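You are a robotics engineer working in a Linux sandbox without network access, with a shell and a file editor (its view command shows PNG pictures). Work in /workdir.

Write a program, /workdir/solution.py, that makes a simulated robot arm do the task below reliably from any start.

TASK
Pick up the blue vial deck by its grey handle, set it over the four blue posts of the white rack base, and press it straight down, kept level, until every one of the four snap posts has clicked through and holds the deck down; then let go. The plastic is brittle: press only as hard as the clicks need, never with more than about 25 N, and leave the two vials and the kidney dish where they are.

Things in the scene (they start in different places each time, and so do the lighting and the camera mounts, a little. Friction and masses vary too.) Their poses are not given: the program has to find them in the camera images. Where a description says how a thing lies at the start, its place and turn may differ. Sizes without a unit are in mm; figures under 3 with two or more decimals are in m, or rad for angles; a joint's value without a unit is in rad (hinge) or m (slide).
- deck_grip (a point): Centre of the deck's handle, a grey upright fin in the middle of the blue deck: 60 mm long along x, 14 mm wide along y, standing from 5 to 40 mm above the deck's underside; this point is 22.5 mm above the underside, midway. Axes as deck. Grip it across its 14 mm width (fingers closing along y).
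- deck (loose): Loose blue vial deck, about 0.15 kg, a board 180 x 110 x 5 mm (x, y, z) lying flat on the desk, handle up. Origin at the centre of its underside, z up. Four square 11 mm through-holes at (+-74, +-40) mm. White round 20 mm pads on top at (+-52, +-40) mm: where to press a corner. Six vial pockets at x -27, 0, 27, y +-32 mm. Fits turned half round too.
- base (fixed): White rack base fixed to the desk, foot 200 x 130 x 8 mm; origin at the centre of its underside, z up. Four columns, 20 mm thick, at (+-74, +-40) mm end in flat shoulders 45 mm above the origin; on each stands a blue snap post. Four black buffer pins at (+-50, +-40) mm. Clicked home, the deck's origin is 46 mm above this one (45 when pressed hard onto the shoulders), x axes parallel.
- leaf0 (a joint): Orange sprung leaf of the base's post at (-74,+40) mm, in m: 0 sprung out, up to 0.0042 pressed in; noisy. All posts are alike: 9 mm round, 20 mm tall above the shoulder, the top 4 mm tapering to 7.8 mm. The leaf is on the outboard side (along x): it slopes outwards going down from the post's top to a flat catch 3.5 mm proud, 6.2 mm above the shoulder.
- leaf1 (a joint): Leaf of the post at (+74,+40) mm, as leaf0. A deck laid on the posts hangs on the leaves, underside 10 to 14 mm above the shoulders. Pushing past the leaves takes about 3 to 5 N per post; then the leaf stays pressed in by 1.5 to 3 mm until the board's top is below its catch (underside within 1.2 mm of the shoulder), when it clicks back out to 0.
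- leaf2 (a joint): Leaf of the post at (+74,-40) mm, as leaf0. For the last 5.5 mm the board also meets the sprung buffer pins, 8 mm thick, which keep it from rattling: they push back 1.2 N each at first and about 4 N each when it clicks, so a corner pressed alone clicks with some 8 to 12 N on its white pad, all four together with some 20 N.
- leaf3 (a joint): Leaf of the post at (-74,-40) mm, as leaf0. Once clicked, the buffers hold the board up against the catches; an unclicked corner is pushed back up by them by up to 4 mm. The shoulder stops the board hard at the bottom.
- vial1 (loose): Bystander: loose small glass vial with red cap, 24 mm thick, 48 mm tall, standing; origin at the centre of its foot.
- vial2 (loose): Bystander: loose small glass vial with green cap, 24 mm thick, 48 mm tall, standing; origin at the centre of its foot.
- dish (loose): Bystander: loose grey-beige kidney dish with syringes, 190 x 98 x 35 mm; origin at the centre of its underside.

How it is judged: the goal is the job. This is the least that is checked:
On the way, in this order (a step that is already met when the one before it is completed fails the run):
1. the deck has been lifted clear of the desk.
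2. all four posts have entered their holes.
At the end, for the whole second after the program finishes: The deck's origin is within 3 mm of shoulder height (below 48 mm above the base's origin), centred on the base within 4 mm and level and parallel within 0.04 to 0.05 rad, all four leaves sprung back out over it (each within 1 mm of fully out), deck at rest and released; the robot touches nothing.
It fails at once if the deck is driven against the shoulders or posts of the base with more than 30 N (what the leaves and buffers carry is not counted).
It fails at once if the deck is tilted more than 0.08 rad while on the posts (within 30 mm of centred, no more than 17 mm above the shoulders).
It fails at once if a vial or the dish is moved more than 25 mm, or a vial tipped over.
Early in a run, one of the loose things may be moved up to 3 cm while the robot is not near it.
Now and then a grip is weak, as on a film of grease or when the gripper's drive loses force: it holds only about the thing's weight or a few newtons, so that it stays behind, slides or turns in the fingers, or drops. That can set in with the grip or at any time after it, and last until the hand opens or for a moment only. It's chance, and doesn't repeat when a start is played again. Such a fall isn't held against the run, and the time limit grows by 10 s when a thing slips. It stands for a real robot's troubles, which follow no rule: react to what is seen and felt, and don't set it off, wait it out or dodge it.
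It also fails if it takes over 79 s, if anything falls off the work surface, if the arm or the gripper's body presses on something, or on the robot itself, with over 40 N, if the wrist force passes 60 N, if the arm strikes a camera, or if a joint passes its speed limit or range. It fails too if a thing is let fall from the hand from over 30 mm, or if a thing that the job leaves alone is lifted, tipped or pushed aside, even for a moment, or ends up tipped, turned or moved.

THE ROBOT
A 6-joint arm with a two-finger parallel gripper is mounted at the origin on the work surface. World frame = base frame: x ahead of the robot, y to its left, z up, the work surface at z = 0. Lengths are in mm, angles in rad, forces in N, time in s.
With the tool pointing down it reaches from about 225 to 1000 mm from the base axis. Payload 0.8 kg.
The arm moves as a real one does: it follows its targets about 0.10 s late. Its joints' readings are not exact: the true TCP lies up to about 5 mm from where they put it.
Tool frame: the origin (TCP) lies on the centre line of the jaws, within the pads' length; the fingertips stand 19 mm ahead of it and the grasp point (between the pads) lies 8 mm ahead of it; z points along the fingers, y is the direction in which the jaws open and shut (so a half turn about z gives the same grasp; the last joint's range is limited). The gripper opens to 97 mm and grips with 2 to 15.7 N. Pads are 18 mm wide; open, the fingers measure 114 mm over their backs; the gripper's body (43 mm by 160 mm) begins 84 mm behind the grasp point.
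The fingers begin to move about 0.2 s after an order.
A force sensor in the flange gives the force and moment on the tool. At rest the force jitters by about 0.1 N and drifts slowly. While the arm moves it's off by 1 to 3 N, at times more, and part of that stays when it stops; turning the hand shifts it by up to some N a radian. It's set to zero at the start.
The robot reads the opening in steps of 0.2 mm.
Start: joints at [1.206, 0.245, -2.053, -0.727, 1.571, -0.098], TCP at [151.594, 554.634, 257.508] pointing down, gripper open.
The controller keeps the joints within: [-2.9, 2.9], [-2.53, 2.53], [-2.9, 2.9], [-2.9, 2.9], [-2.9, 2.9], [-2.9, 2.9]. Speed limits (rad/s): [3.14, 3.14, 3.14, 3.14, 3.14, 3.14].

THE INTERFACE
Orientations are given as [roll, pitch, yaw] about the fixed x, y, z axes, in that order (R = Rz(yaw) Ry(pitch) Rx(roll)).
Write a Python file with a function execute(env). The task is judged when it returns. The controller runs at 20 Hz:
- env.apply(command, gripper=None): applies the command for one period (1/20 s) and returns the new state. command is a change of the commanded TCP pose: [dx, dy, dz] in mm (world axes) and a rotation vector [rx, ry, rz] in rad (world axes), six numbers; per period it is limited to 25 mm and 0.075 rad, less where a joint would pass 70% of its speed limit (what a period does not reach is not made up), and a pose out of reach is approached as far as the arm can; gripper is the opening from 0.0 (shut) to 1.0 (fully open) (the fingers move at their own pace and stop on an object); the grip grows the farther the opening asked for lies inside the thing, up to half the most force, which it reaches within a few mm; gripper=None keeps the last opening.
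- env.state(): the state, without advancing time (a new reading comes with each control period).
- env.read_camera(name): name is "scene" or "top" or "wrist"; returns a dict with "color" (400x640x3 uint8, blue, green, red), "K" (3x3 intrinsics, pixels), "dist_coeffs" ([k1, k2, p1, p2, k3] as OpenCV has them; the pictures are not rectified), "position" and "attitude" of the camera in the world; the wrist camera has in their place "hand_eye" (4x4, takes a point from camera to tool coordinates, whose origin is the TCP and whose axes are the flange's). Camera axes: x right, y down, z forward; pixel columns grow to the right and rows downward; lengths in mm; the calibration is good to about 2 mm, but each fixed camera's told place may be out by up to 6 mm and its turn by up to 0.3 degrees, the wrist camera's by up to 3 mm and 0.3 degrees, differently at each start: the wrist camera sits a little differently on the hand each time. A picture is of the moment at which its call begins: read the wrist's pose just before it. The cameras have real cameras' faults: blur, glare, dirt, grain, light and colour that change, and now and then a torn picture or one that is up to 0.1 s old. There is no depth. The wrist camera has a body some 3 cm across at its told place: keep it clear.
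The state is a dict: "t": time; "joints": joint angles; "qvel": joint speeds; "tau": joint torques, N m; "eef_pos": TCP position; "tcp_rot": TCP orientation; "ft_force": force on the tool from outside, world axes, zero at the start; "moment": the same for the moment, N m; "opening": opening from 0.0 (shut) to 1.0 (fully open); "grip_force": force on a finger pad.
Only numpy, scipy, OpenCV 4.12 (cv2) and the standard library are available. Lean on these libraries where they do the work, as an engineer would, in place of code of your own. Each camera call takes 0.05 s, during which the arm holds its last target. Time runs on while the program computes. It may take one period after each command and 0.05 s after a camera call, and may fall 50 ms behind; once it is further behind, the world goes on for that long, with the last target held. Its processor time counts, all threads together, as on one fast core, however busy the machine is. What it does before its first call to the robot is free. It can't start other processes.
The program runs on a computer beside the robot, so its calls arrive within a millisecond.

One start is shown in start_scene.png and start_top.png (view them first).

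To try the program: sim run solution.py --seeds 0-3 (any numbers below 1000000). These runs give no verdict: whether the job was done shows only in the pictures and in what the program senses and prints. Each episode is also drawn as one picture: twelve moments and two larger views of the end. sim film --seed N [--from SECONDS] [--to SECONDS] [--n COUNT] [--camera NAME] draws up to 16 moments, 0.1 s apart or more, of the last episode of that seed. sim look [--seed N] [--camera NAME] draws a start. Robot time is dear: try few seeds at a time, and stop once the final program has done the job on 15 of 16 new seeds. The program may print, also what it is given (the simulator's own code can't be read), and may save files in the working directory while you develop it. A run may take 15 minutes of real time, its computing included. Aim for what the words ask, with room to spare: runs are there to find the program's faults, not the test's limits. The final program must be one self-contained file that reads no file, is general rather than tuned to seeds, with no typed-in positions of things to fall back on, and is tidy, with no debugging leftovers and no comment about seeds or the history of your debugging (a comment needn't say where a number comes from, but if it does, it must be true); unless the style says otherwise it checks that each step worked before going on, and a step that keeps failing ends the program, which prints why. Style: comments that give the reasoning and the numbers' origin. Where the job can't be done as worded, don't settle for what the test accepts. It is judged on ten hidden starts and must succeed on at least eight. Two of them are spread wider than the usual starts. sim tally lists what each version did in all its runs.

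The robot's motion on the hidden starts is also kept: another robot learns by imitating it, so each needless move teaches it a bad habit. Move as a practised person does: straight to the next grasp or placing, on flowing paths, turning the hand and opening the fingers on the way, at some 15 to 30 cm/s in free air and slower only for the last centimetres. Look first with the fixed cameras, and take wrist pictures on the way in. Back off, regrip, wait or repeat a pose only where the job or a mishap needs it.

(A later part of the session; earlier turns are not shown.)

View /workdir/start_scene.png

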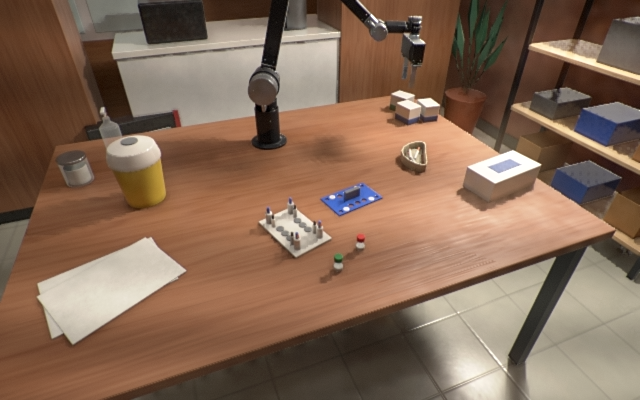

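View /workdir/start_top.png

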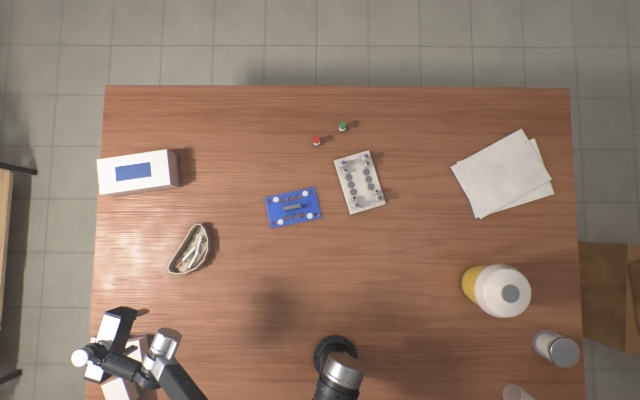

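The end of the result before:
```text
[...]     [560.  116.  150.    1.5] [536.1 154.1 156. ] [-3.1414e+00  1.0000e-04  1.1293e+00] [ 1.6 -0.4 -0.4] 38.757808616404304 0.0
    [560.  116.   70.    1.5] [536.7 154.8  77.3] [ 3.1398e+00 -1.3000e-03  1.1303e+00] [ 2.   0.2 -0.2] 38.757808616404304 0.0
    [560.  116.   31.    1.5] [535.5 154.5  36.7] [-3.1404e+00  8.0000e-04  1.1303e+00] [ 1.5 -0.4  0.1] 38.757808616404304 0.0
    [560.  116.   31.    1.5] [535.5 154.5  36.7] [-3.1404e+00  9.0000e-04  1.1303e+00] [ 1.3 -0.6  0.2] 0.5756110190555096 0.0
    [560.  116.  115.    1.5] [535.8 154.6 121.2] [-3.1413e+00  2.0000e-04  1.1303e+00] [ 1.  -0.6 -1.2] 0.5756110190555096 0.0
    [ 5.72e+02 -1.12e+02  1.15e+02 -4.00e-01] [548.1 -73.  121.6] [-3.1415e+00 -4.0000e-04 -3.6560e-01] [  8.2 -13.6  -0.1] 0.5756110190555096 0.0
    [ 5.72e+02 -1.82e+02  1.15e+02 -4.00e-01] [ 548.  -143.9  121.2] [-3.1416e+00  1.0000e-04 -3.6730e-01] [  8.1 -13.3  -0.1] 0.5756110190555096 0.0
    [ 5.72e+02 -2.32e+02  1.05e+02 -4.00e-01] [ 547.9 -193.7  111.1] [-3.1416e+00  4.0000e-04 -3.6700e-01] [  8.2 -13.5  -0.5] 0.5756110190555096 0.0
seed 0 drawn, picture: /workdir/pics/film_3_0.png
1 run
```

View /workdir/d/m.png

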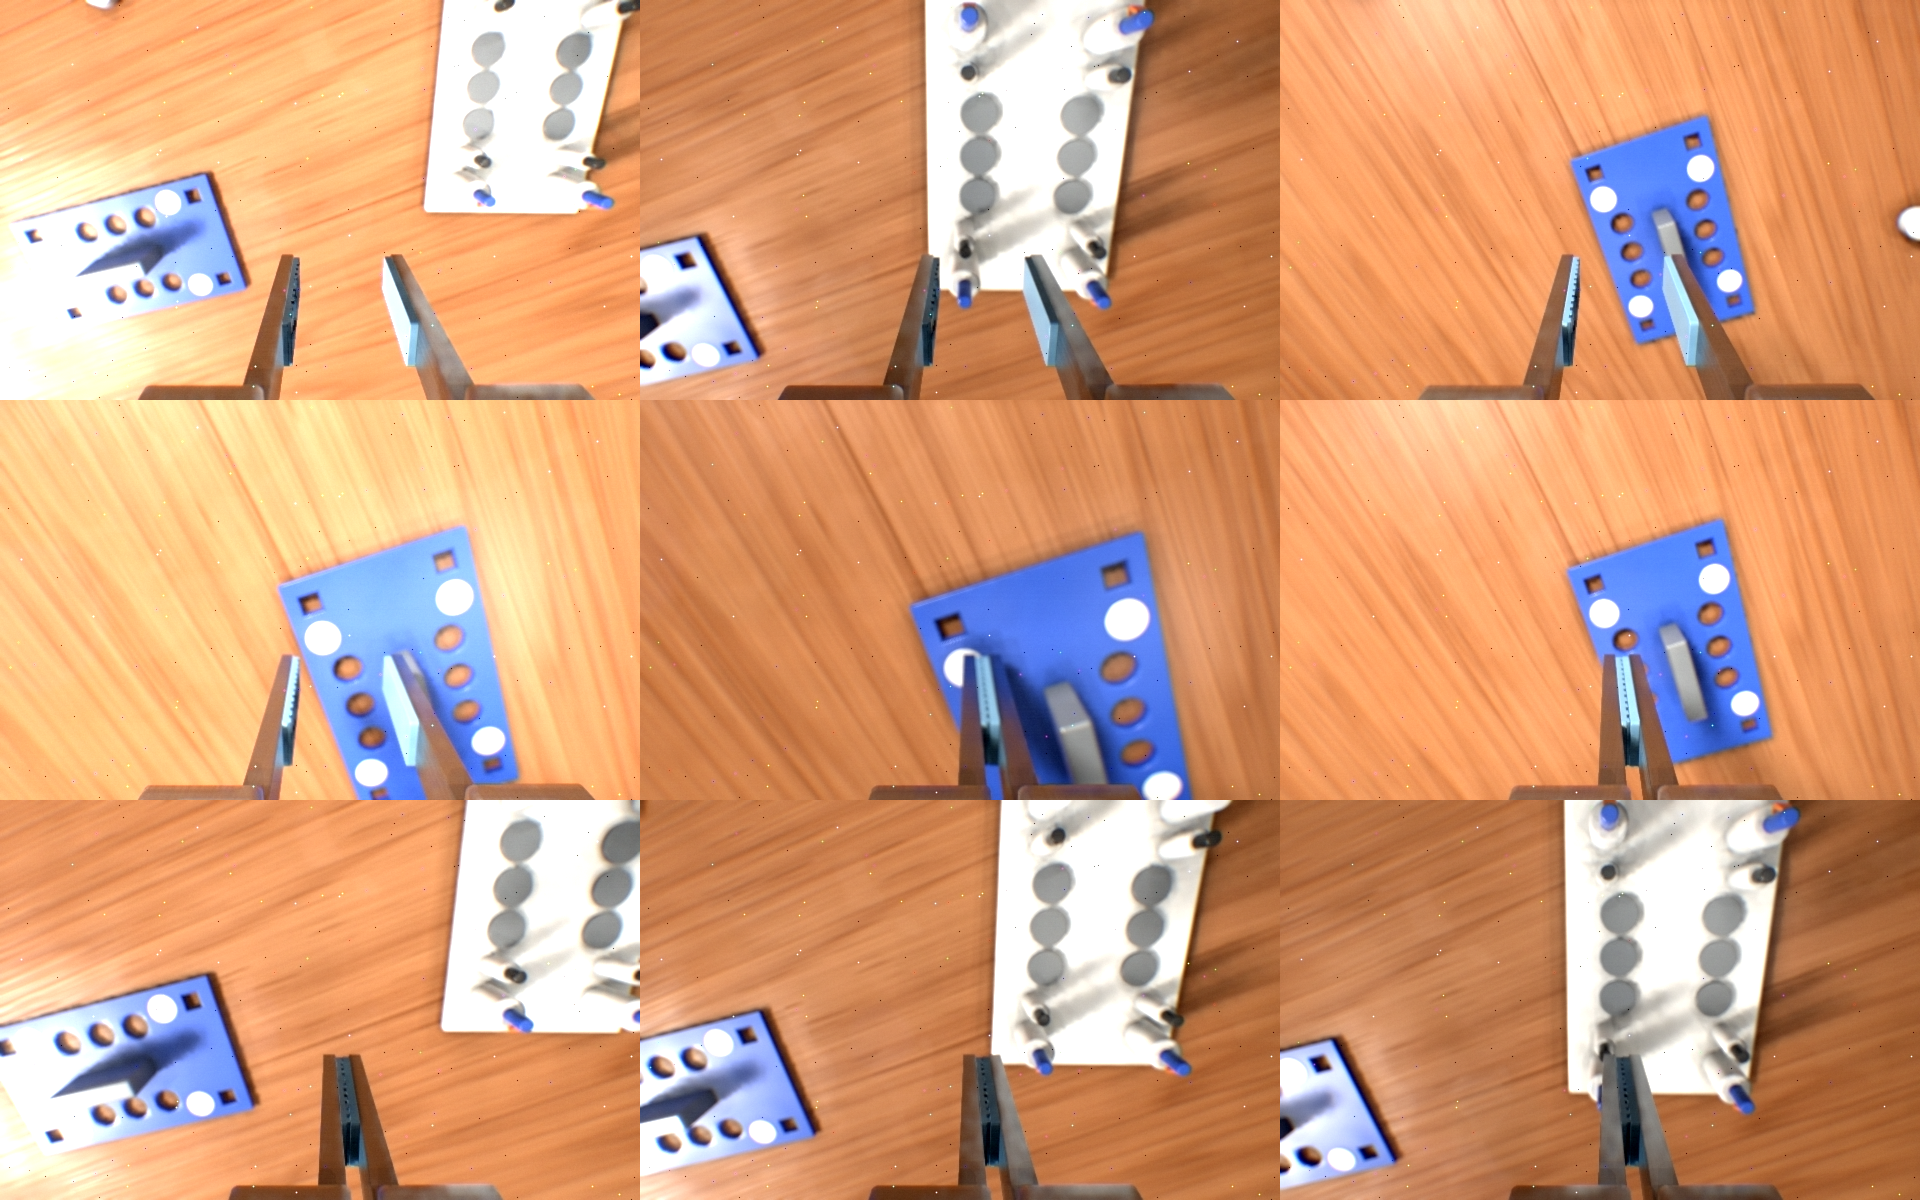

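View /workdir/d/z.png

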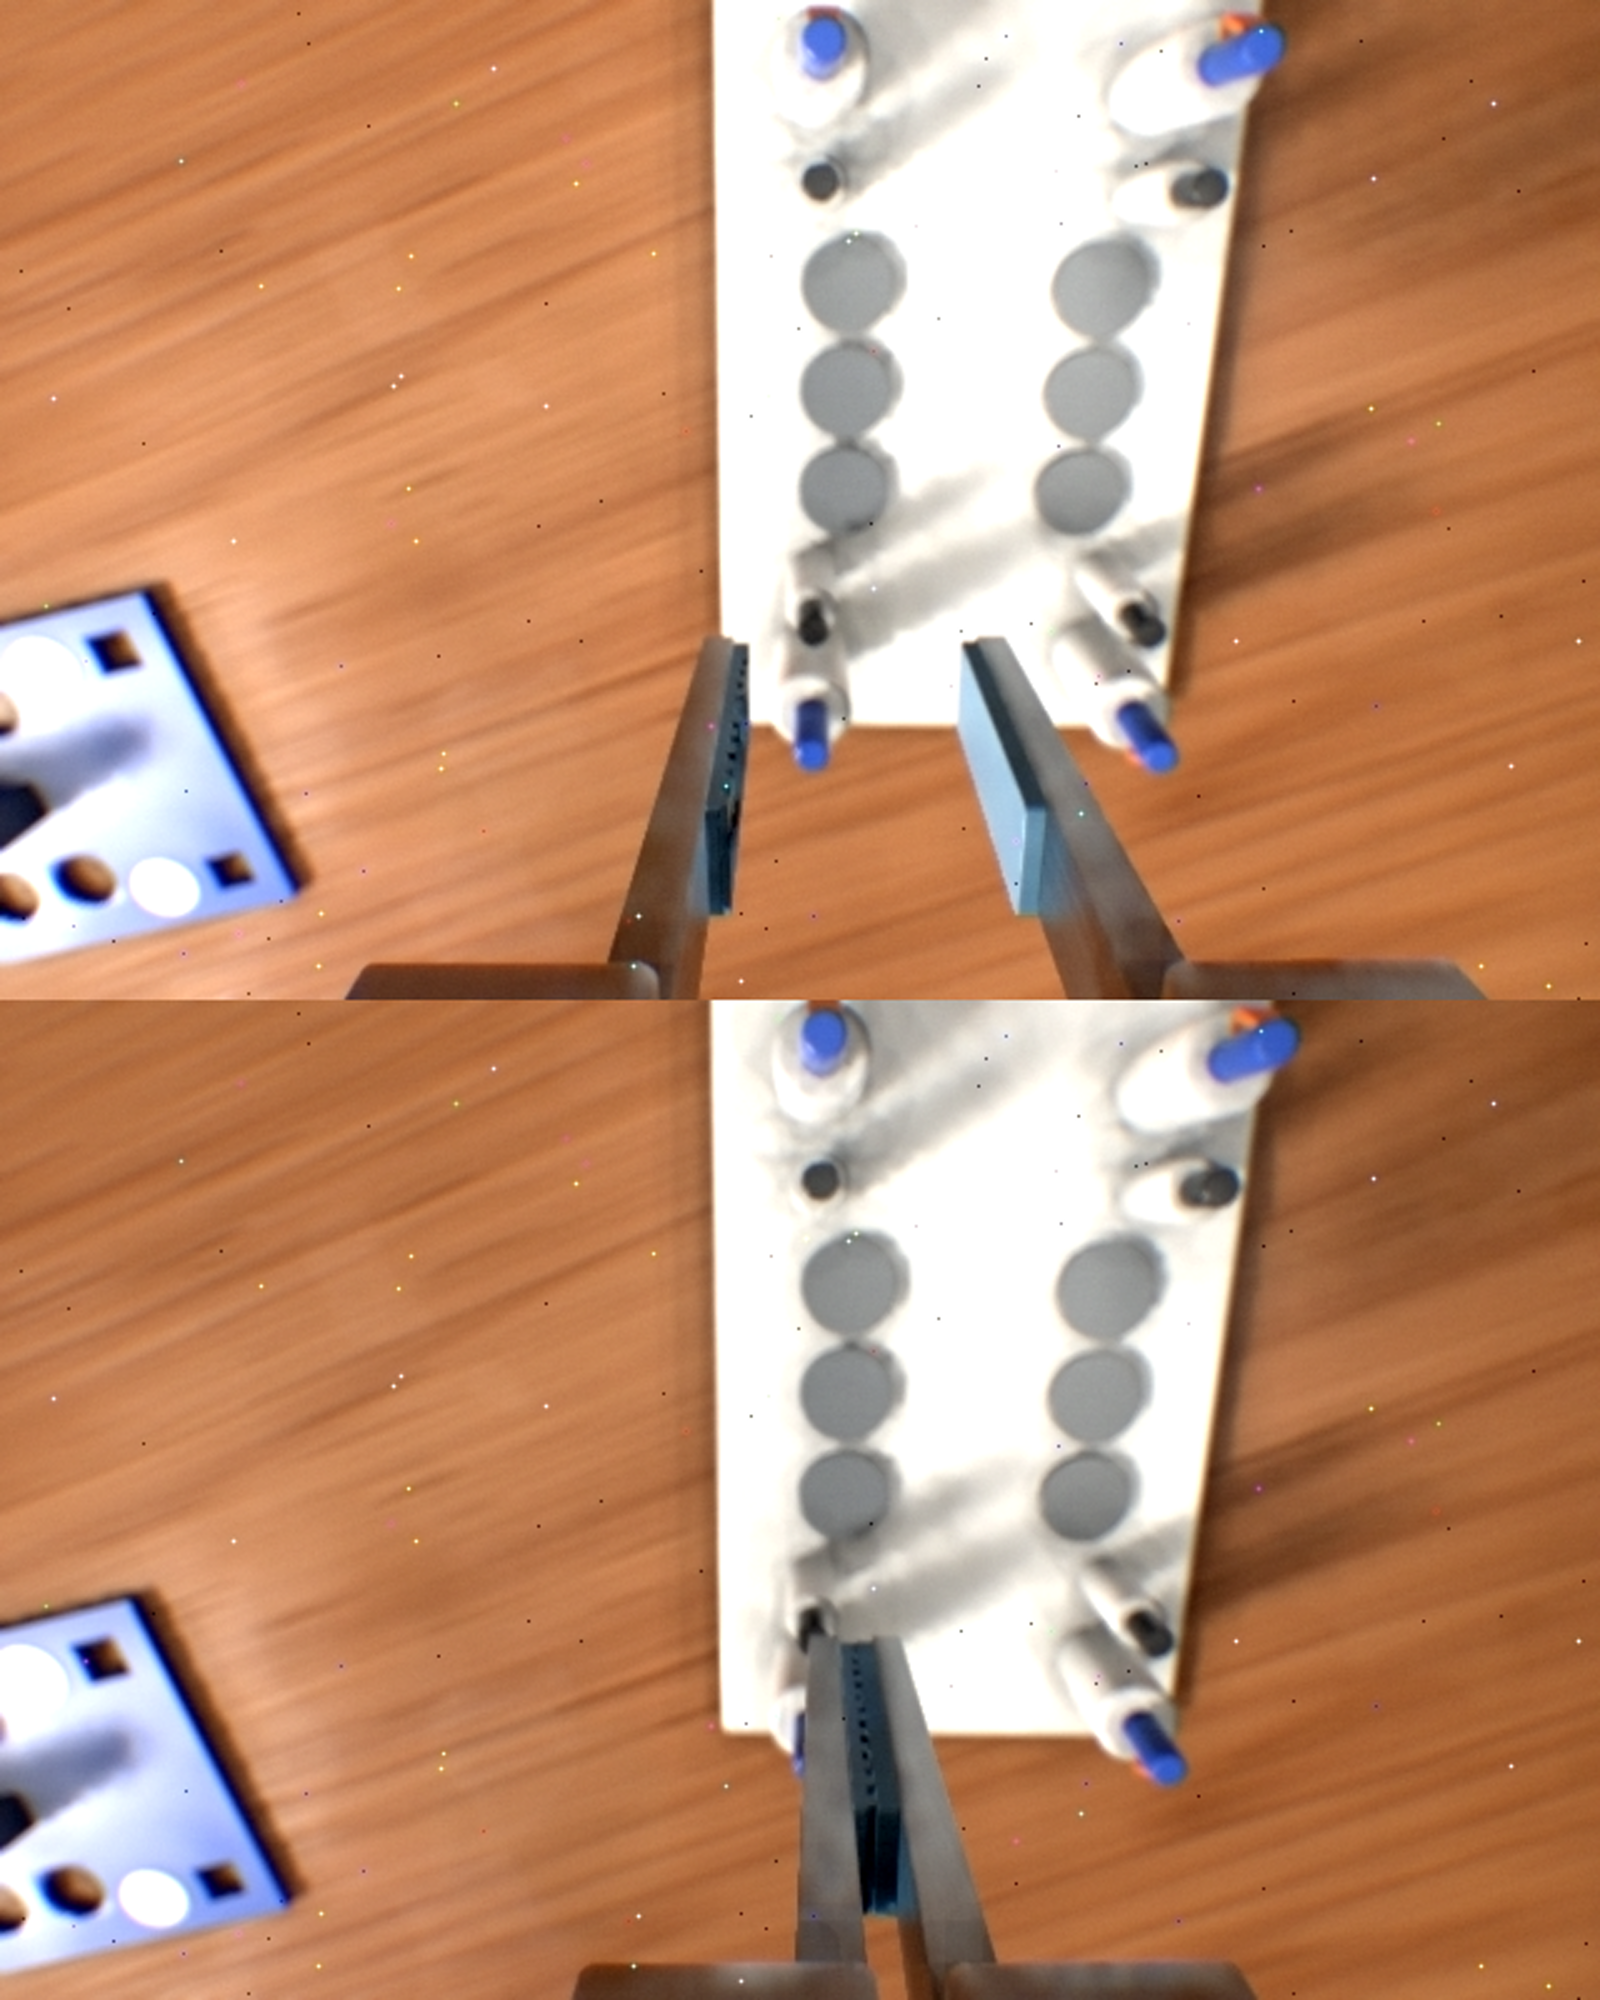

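```bash
cd /workdir; cat > vis.py <<'E'
import cv2
import numpy as np
from scipy.spatial.transform import Rotation

cv2.setNumThreads(1)  # processor time of all threads counts, so more gain nothing

# ---------------------------------------------------------------- geometry (mm)
# From the task's description.
SIGNS = np.array([(1, 1), (1, -1), (-1, 1), (-1, -1)], float)
POSTS, PADS, PINS = SIGNS * (74, 40), SIGNS * (52, 40), SIGNS * (50, 40)
POCKETS = np.array([(x, y) for x in (-27, 0, 27) for y in (-32, 32)], float)
DECK_HALF, BOARD, HOLE_HALF, PAD_R = (90, 55), 5.0, 5.5, 10.0
FOOT_HALF, FOOT_TOP, SHOULDER, POST_TOP = (100, 65), 8.0, 45.0, 65.0
TIP, FULL_OPENING, HANDLE_WIDTH = 19.0, 97.0, 14.0
# Measured in wrist pictures: the pockets, and the grey discs below them on the foot.
POCKET_R, DISC_R, DISC_TOP = 9.0, 13.0, 9.0
UP = np.array([0.0, 0.0, 1.0])


def pose(position, rotation=np.eye(3)):
    T = np.eye(4)
    T[:3, :3], T[:3, 3] = rotation, position
    return T


def turn(rotvec):
    return Rotation.from_rotvec(rotvec).as_matrix()


def rotvec(rotation):
    return Rotation.from_matrix(rotation).as_rotvec()


def rpy(angles):
    return Rotation.from_euler("xyz", angles).as_matrix()


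def carry_over(T, points):
    return np.asarray(points, float) @ T[:3, :3].T + T[:3, 3]


def nudged(T, change):
    """T shifted by change[:3] and turned about its own origin by change[3:6]."""
    return pose(T[:3, 3] + change[:3], turn(change[3:6]) @ T[:3, :3])


def difference(A, B):
    """The change that nudges B onto A."""
    return np.r_[A[:3, 3] - B[:3, 3], rotvec(A[:3, :3] @ B[:3, :3].T)]


def yaw_of(T):
    return np.arctan2(T[1, 0], T[0, 0])


def tilt_of(T):
    return np.arccos(min(1.0, abs(T[2, 2])))


def tool_pose(state):
    return pose(state["eef_pos"], rpy(state["tcp_rot"]))


inv, norm = np.linalg.inv, np.linalg.norm

# ---------------------------------------------------------------------- pictures
# Colour mixes (of blue, green, red) in which each kind of feature is brighter than
# what surrounds it, whatever the light.
BLUE, PAD, FOOT, DISC = range(4)
MIXES = np.array([(0.6, 0, -0.6),   # blue plastic against wood or white
                  (0, 0.5, 0.5),    # white pad against blue
                  (1, 0, 0),        # white foot against wood
                  (0, -1, 0)],      # grey disc against white
                 np.float32)


class View:
    """One picture, with the camera's pose at the moment it was taken."""

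    def __init__(self, shot, state):
        self.colour, self.K, self.dist = shot["color"], shot["K"], shot["dist_coeffs"]
        self.on_wrist = "hand_eye" in shot
        self.tool, self.gap = tool_pose(state), state["opening"] * FULL_OPENING
        if self.on_wrist:
            self.camera = self.tool @ shot["hand_eye"]
            self.colour = cv2.medianBlur(self.colour, 3)  # removes hot pixels
        else:
            self.camera = pose(shot["position"], rpy(shot["attitude"]))
        self.eye = self.camera[:3, 3]
        self.smooth = cv2.GaussianBlur(self.colour.astype(np.float32), (0, 0), 0.8)

    def project(self, points):
        """Pixels of world points (by hand: cv2.projectPoints also spends time on Jacobians)."""
        p = (points - self.eye) @ self.camera[:3, :3]
        x, y = (p[..., i] / np.maximum(p[..., 2], 1.0) for i in (0, 1))
        k1, k2, p1, p2, k3 = self.dist
        r2 = np.minimum(x * x + y * y, 1.5)  # the polynomial folds back far outside the picture
        radial = 1 + r2 * (k1 + r2 * (k2 + r2 * k3))
        u = x * radial + 2 * p1 * x * y + p2 * (r2 + 2 * x * x)
        v = y * radial + 2 * p2 * x * y + p1 * (r2 + 2 * y * y)
        return np.stack([u, v], -1) * np.diag(self.K)[:2] + self.K[:2, 2]

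    def sample(self, pixels):
        return cv2.remap(self.smooth, pixels.astype(np.float32), None, cv2.INTER_LINEAR,
                         borderMode=cv2.BORDER_REPLICATE)

    def sees(self, points):
        """Which world points are in the picture and not behind the gripper."""
        u, v = self.project(points).T
        seen = (u > 4) & (u < 635) & (v > 4) & (v < (378 if self.on_wrist else 395))
        if self.on_wrist:  # boxes round the fingers, with room for the camera's 3 mm error
            to_tool = inv(self.tool)
            eye, local = carry_over(to_tool, self.eye), carry_over(to_tool, points)
            for side in (-1, 1):
                seen &= ~behind_box(eye, local, (0, side * (self.gap / 2 + 5), -25), (13, 9, 46))
        return seen


def behind_box(eye, points, centre, half):
    ray = points - eye + 1e-9
    a, b = (np.subtract(centre, half) - eye) / ray, (np.add(centre, half) - eye) / ray
    return np.minimum(a, b).max(1) < np.minimum(np.maximum(a, b).min(1), 1.0)


def behind_column(eye, points, centre, radius, top):
    """Whether the line of sight, on its stretch below `top`, passes through a column."""
    stretch = (eye - points)[:, :2] * ((top - points[:, 2]) / (eye[2] - points[:, 2]))[:, None]
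    to_axis = centre - points[:, :2]
    along = np.clip((to_axis * stretch).sum(1) / ((stretch ** 2).sum(1) + 1e-9), 0, 1)
    return norm(to_axis - along[:, None] * stretch, axis=1) < radius


def behind_deck(eye, points, margin=0.9):
    """Whether the board hides points below it; one can look through holes and pockets."""
    beside = through = True
    for z in (0.0, BOARD):
        ray = points - eye
        xy = eye[:2] + ray[:, :2] * ((z - eye[2]) / ray[:, 2])[:, None]
        beside = beside & (abs(xy) - DECK_HALF > margin).any(1)
        through = through & ((abs(abs(xy) - POSTS[0]).max(1) < HOLE_HALF - margin) |
                             (norm(xy[:, None] - POCKETS, axis=2).min(1) < POCKET_R - 2 * margin))
    hidden = ~(beside | through) & (points[:, 2] < BOARD)
    return hidden | behind_box(eye, points, (0, 0, 23), (32, 9, 19))


# ------------------------------------------------------------------- edge models
# An edge sample is a row: point (3), outward direction (3), direction along the
# edge (3), colour mix, expected scatter in pixels.
def edge_rows(points, outward, mix, scatter, along=None):
    along = np.cross(UP, outward) if along is None else along
    return np.hstack([np.broadcast_to(part, (len(points), np.shape(part)[-1]))
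                      for part in (points, outward, along, (mix, scatter))])


def circle(centre, radius, z, count, mix, scatter):
    angle = (np.arange(count) + 0.5) * 2 * np.pi / count
    outward = np.c_[np.cos(angle), np.sin(angle), np.zeros(count)]
    return edge_rows(np.r_[centre, z] + radius * outward, outward, mix, scatter)


def rectangle(centre, half, z, spacing, mix, scatter):
    rows = []
    for axis in (0, 1):
        reach = half[1 - axis] - 2.5  # blur rounds the corners
        steps = np.linspace(-reach, reach, int(2 * reach / spacing) + 1)
        for outward in (np.eye(3)[axis], -np.eye(3)[axis]):
            points = np.r_[centre, z] + half[axis] * outward + np.outer(steps, np.eye(3)[1 - axis])
            rows.append(edge_rows(points, outward, mix, scatter))
    return np.vstack(rows)


def hollow(rows):
    """The same contour with the material outside it."""
    return np.c_[rows[:, :3], -rows[:, 3:6], rows[:, 6:]]


def faces_away(rows, eye):
    """True for rims whose wall is hidden. Only those are crisp; a wall can have any shade."""
    return ((eye - rows[:, :3]) * rows[:, 3:6]).sum(1) < 0


def silhouette(rims, eye):
    """Rims of a slab standing on z = 0; where a wall shows, its lower edge, trusted less."""
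    rows, wall = rims.copy(), ~faces_away(rims, eye)
    rows[wall, 2] = 0.0
    rows[wall, 10] *= 3
    return rows


DECK_RIMS = np.vstack([rectangle((0, 0), DECK_HALF, BOARD, 5, BLUE, 0.4)] +
                      [hollow(rectangle(c, (HOLE_HALF,) * 2, BOARD, 3, BLUE, 0.6)) for c in POSTS] +
                      [hollow(circle(c, POCKET_R, BOARD, 10, BLUE, 0.6)) for c in POCKETS])
DECK_PADS = np.vstack([circle(c, PAD_R, BOARD + 0.3, 20, PAD, 0.3) for c in PADS])
FOOT_RIM = rectangle((0, 0), FOOT_HALF, FOOT_TOP, 5, FOOT, 0.4)
FOOT_DISCS = np.vstack([circle(c, DISC_R, DISC_TOP, 16, DISC, 0.7) for c in POCKETS])
POST_TIPS = np.vstack([circle(c, 3.9, POST_TOP, 16, BLUE, 0.4) for c in POSTS])


def deck_edges(eye):
    rows = np.vstack([silhouette(DECK_RIMS, eye), DECK_PADS])
    return rows[~behind_box(eye, rows[:, :3], (0, 0, 23), (32, 9, 19))]


def base_edges(eye):
    rows = np.vstack([silhouette(FOOT_RIM, eye), FOOT_DISCS])
    for post, pin in zip(POSTS, PINS):
        for column in ((post, 12, SHOULDER), (post, 8, POST_TOP), (pin, 8, SHOULDER + 6)):
            rows = rows[~behind_column(eye, rows[:, :3], *column)]
    parts = [rows, POST_TIPS[faces_away(POST_TIPS, eye)]]
    for post in POSTS:  # the two flanks of each 9 mm post, as seen from the eye
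        flank = np.cross(UP, eye - np.r_[post, 0])
        for outward in (flank / norm(flank), -flank / norm(flank)):
            if outward[0] * np.sign(post[0]) < 0.5:  # the outboard flank carries the leaf
                points = np.r_[post, SHOULDER] + 4.5 * outward + np.outer((4, 8, 12, 16), UP)
                parts.append(edge_rows(points, outward, BLUE, 0.5, UP))
    return np.vstack(parts)


class Edges:
    """The visible edge samples of a model at pose T, and the picture's contrast across them."""

    def __init__(self, view, model, T, cover=None):
        rows = model(carry_over(inv(T), view.eye))
        points = carry_over(T, rows[:, :3])
        seen = view.sees(points)
        if cover is not None:  # the deck's pose, when it is between camera and model
            seen &= ~behind_deck(carry_over(inv(cover), view.eye), carry_over(inv(cover), points))
        rows, points = rows[seen], points[seen]
        self.rows, self.count = rows, len(rows)
        self.mix, self.scatter = rows[:, 9].astype(int), rows[:, 10]
        self.pixels = view.project(points)
        flow = np.stack([view.project(points + e) - self.pixels for e in np.eye(3)], -1)
        outward, along = (np.einsum("nij,nj->ni", flow, rows[:, k:k + 3] @ T[:3, :3].T) for k in (3, 6))
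        normal = along[:, ::-1] * (1, -1) / (norm(along, axis=1)[:, None] + 1e-9)
        self.normal = normal * np.sign((normal * outward).sum(1))[:, None]
        by_shift = np.einsum("ni,nij->nj", self.normal, flow)
        self.jacobian = np.c_[by_shift, np.cross(points - T[:3, 3], by_shift)]
        self.view = view

    def contrast(self, reach):
        """Fall in brightness per pixel going outward, at offsets -reach..reach pixels."""
        offsets = np.arange(-reach - 1, reach + 2)[None, :, None]
        colours = self.view.sample(self.pixels[:, None] + offsets * self.normal[:, None])
        level = np.einsum("nkc,nc->nk", colours, MIXES[self.mix])
        return (level[:, :-2] - level[:, 2:]) / 2

    def measure(self, reach):
        """Sub-pixel offset of the strongest edge near each sample, and whether there is one."""
        fall = self.contrast(reach + 1)
        inner = fall[:, 1:-1]
        peaks = np.where((inner >= fall[:, :-2]) & (inner > fall[:, 2:]), inner, 0)
        n, k = np.arange(self.count), peaks.argmax(1)
        a, b, c = fall[n, k], fall[n, k + 1], fall[n, k + 2]
        found = peaks[n, k] > 3.0  # above the grain
        return k - reach + found * 0.5 * (c - a) / np.maximum(2 * b - a - c, 1e-3), found


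def search(view, model, T, shift, swing, cover=None):
    """T moved in the desk's plane, within +-shift and +-swing, to where most edges agree."""
    edges = Edges(view, model, T, cover)
    if edges.count < 30:
        return T
    steps = np.linspace(-shift, shift, 2 * int(shift / 2.5) + 1)
    swings = np.linspace(-swing, swing, 2 * int(swing / 0.035) + 1)
    moves = np.stack(np.meshgrid(steps, steps, swings), -1).reshape(-1, 3).astype(np.float32)
    offsets = np.rint(edges.jacobian[:, (0, 1, 5)].astype(np.float32) @ moves.T).astype(np.int32)
    reach = int(abs(offsets).max())
    votes = cv2.blur(np.clip(edges.contrast(reach), 0, 15), (5, 1))
    x, y, angle = moves[np.take_along_axis(votes, offsets + reach, 1).sum(0).argmax()]
    return nudged(T, np.array([x, y, 0, 0, 0, angle], float))


class Fit:
    """A model's pose fitted to one picture by robust Gauss-Newton steps.

    `prior` and `spread` (six standard deviations, world axes) say what is known
    beforehand. Each colour mix also gets an edge offset, since blur and glare make
    bright things look bigger. `share` is the part of the visible edges found in place.
    """

    def __init__(self, view, model, prior, spread, start=None, cover=None, reaches=(7, 4, 2)):
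        self.pose = prior if start is None else start
        self.share, self.count, self.spread = 0.0, 0, np.array(spread, float)
        stiffness = np.diag(1 / np.r_[spread, [0.3] * len(MIXES)] ** 2)
        for reach in reaches:
            edges = Edges(view, model, self.pose, cover)
            if edges.count < 15:
                return
            offset, found = edges.measure(reach)
            J = np.c_[edges.jacobian, np.eye(len(MIXES))[edges.mix]]
            pull = stiffness @ np.r_[difference(prior, self.pose), np.zeros(len(MIXES))]
            rest = offset
            for width in np.geomspace(reach, 0.6, 5):
                # Neighbouring samples err together, hence the doubled scatter.
                weight = found / (2 * edges.scatter) ** 2 / (1 + (rest / (width + edges.scatter)) ** 2) ** 2
                information = (J.T * weight) @ J + stiffness
                change = np.linalg.solve(information, J.T @ (weight * offset) + pull)
                rest = offset - J @ change
            self.pose = nudged(self.pose, change)
        self.good = found & (abs(rest) < 1.2)
        self.edges, self.rest, self.bias, self.offset = edges, rest, change[6:], offset
        self.count, self.share = int(self.good.sum()), self.good.mean()
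        self.spread = np.sqrt(np.diag(inv(information))[:6])
E
cat > dbg.py <<'E'
import cv2,numpy as np
np.set_printoptions(precision=3,suppress=True,linewidth=170)
def draw(v,*fits,s=2):
    im=cv2.resize(v.colour,None,fx=s,fy=s,interpolation=cv2.INTER_CUBIC)
    for f in fits:
        if f is None or not f.count: continue
        for p,g in zip(f.edges.pixels,f.good):
            cv2.circle(im,tuple(int(x) for x in np.rint(((p+.5)*s-.5)*16)),22,(0,255,0) if g else (0,0,255),-1,cv2.LINE_AA,4)
    return im
E
cat > t1.py <<'E'
from vis import *;from dbg import *;import pickle,time
L,S,d,b=pickle.load(open('d/p1.pkl','rb'));I=[]
for i,(s,c) in enumerate(L):
    v=View(c,s);m,q=(deck_edges,d) if 2<=i<=6 else (base_edges,b)
    T=pose([q[1],q[2],0],turn(UP*q[3]));t=time.time()
    T1=search(v,m,T,35,.15);t1=time.time();f=Fit(v,m,T,[20,20,5,.02,.02,.2],T1)
    print(i,f.pose[:3,3],f.pose[:2,2],round(yaw_of(f.pose),4),f.count,round(f.share,2),f.bias,f.spread,round(t1-t,3),round(time.time()-t1,3))
    e=f.edges
    if m is deck_edges:
        k=(norm(e.rows[:,None,:2]-POCKETS,axis=2).min(1)<10)&(e.rows[:,2]>1);print('   pocket',np.median(f.rest[k]))
    print('    ',[round(float(np.std(f.rest[(e.mix==k)&f.good])),2) for k in set(e.mix)])
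    I.append(draw(v,f,s=1.5))
cv2.imwrite('d/m.png',np.vstack([np.hstack([I[0],I[1]]),np.hstack([I[3],I[5]]),np.hstack([I[7],I[8]])]))
E
python3 t1.py
```

View /workdir/d/m.png

```text
0 [ 572.663 -237.689    3.693] [-0.006 -0.011] -0.3867 131 0.66 [-0.334  0.    -0.065 -0.458] [0.302 0.34  0.699 0.004 0.004 0.003] 0.026 0.006
     [0.44, 0.2, 0.76]
1 [ 571.371 -238.245    4.168] [-0.014 -0.005] -0.3802 136 0.64 [-0.425  0.    -0.103 -0.368] [0.126 0.08  0.29  0.002 0.003 0.001] 0.018 0.006
     [0.41, 0.17, 0.68]
2 [561.173  97.813   4.847] [-0.008 -0.004] 1.451 280 1.0 [-0.021  1.015  0.     0.   ] [0.058 0.169 0.38  0.003 0.004 0.001] 0.019 0.004
   pocket 0.07209580598766965
     [0.29, 0.15]
3 [560.908  97.709   5.158] [-0.008 -0.005] 1.4509 234 0.99 [0.134 1.741 0.    0.   ] [0.049 0.136 0.224 0.002 0.003 0.001] 0.013 0.005
   pocket -0.0747300672036938
     [0.39, 0.16]
4 [560.763  97.392   4.398] [-0.011 -0.005] 1.4506 172 0.96 [-0.232  1.319  0.     0.   ] [0.061 0.133 0.221 0.002 0.004 0.001] 0.012 0.003
   pocket -0.3906642950462304
     [0.37, 0.34]
5 [560.766  97.446   4.494] [-0.011 -0.007] 1.4522 140 0.98 [-0.364  0.845  0.     0.   ] [0.07  0.144 0.283 0.003 0.007 0.002] 0.01 0.003
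   pocket -0.4558896040055851
     [0.34, 0.22]
6 [561.221  97.777   4.912] [-0.009 -0.006] 1.4515 213 1.0 [-0.114  1.098  0.     0.   ] [0.065 0.166 0.375 0.002 0.006 0.001] 0.01 0.004
   pocket 0.10725224891199447
     [0.31, 0.16]
7 [ 572.595 -238.591    4.415] [-0.014  0.005] -0.3801 138 0.9 [-0.279  0.     0.228 -0.318] [0.234 0.329 0.545 0.004 0.004 0.003] 0.009 0.006
     [0.2, 0.16, 0.57]
8 [ 571.849 -238.349    3.842] [-0.011 -0.009] -0.3853 140 0.73 [-0.168  0.    -0.272 -0.565] [0.238 0.162 0.499 0.003 0.004 0.003] 0.012 0.006
     [0.46, 0.35, 0.67]
9 [ 571.335 -238.292    4.098] [-0.013 -0.005] -0.3806 136 0.66 [-0.235  0.    -0.175 -0.485] [0.116 0.081 0.308 0.002 0.002 0.001] 0.013 0.006
     [0.4, 0.21, 0.74]
```

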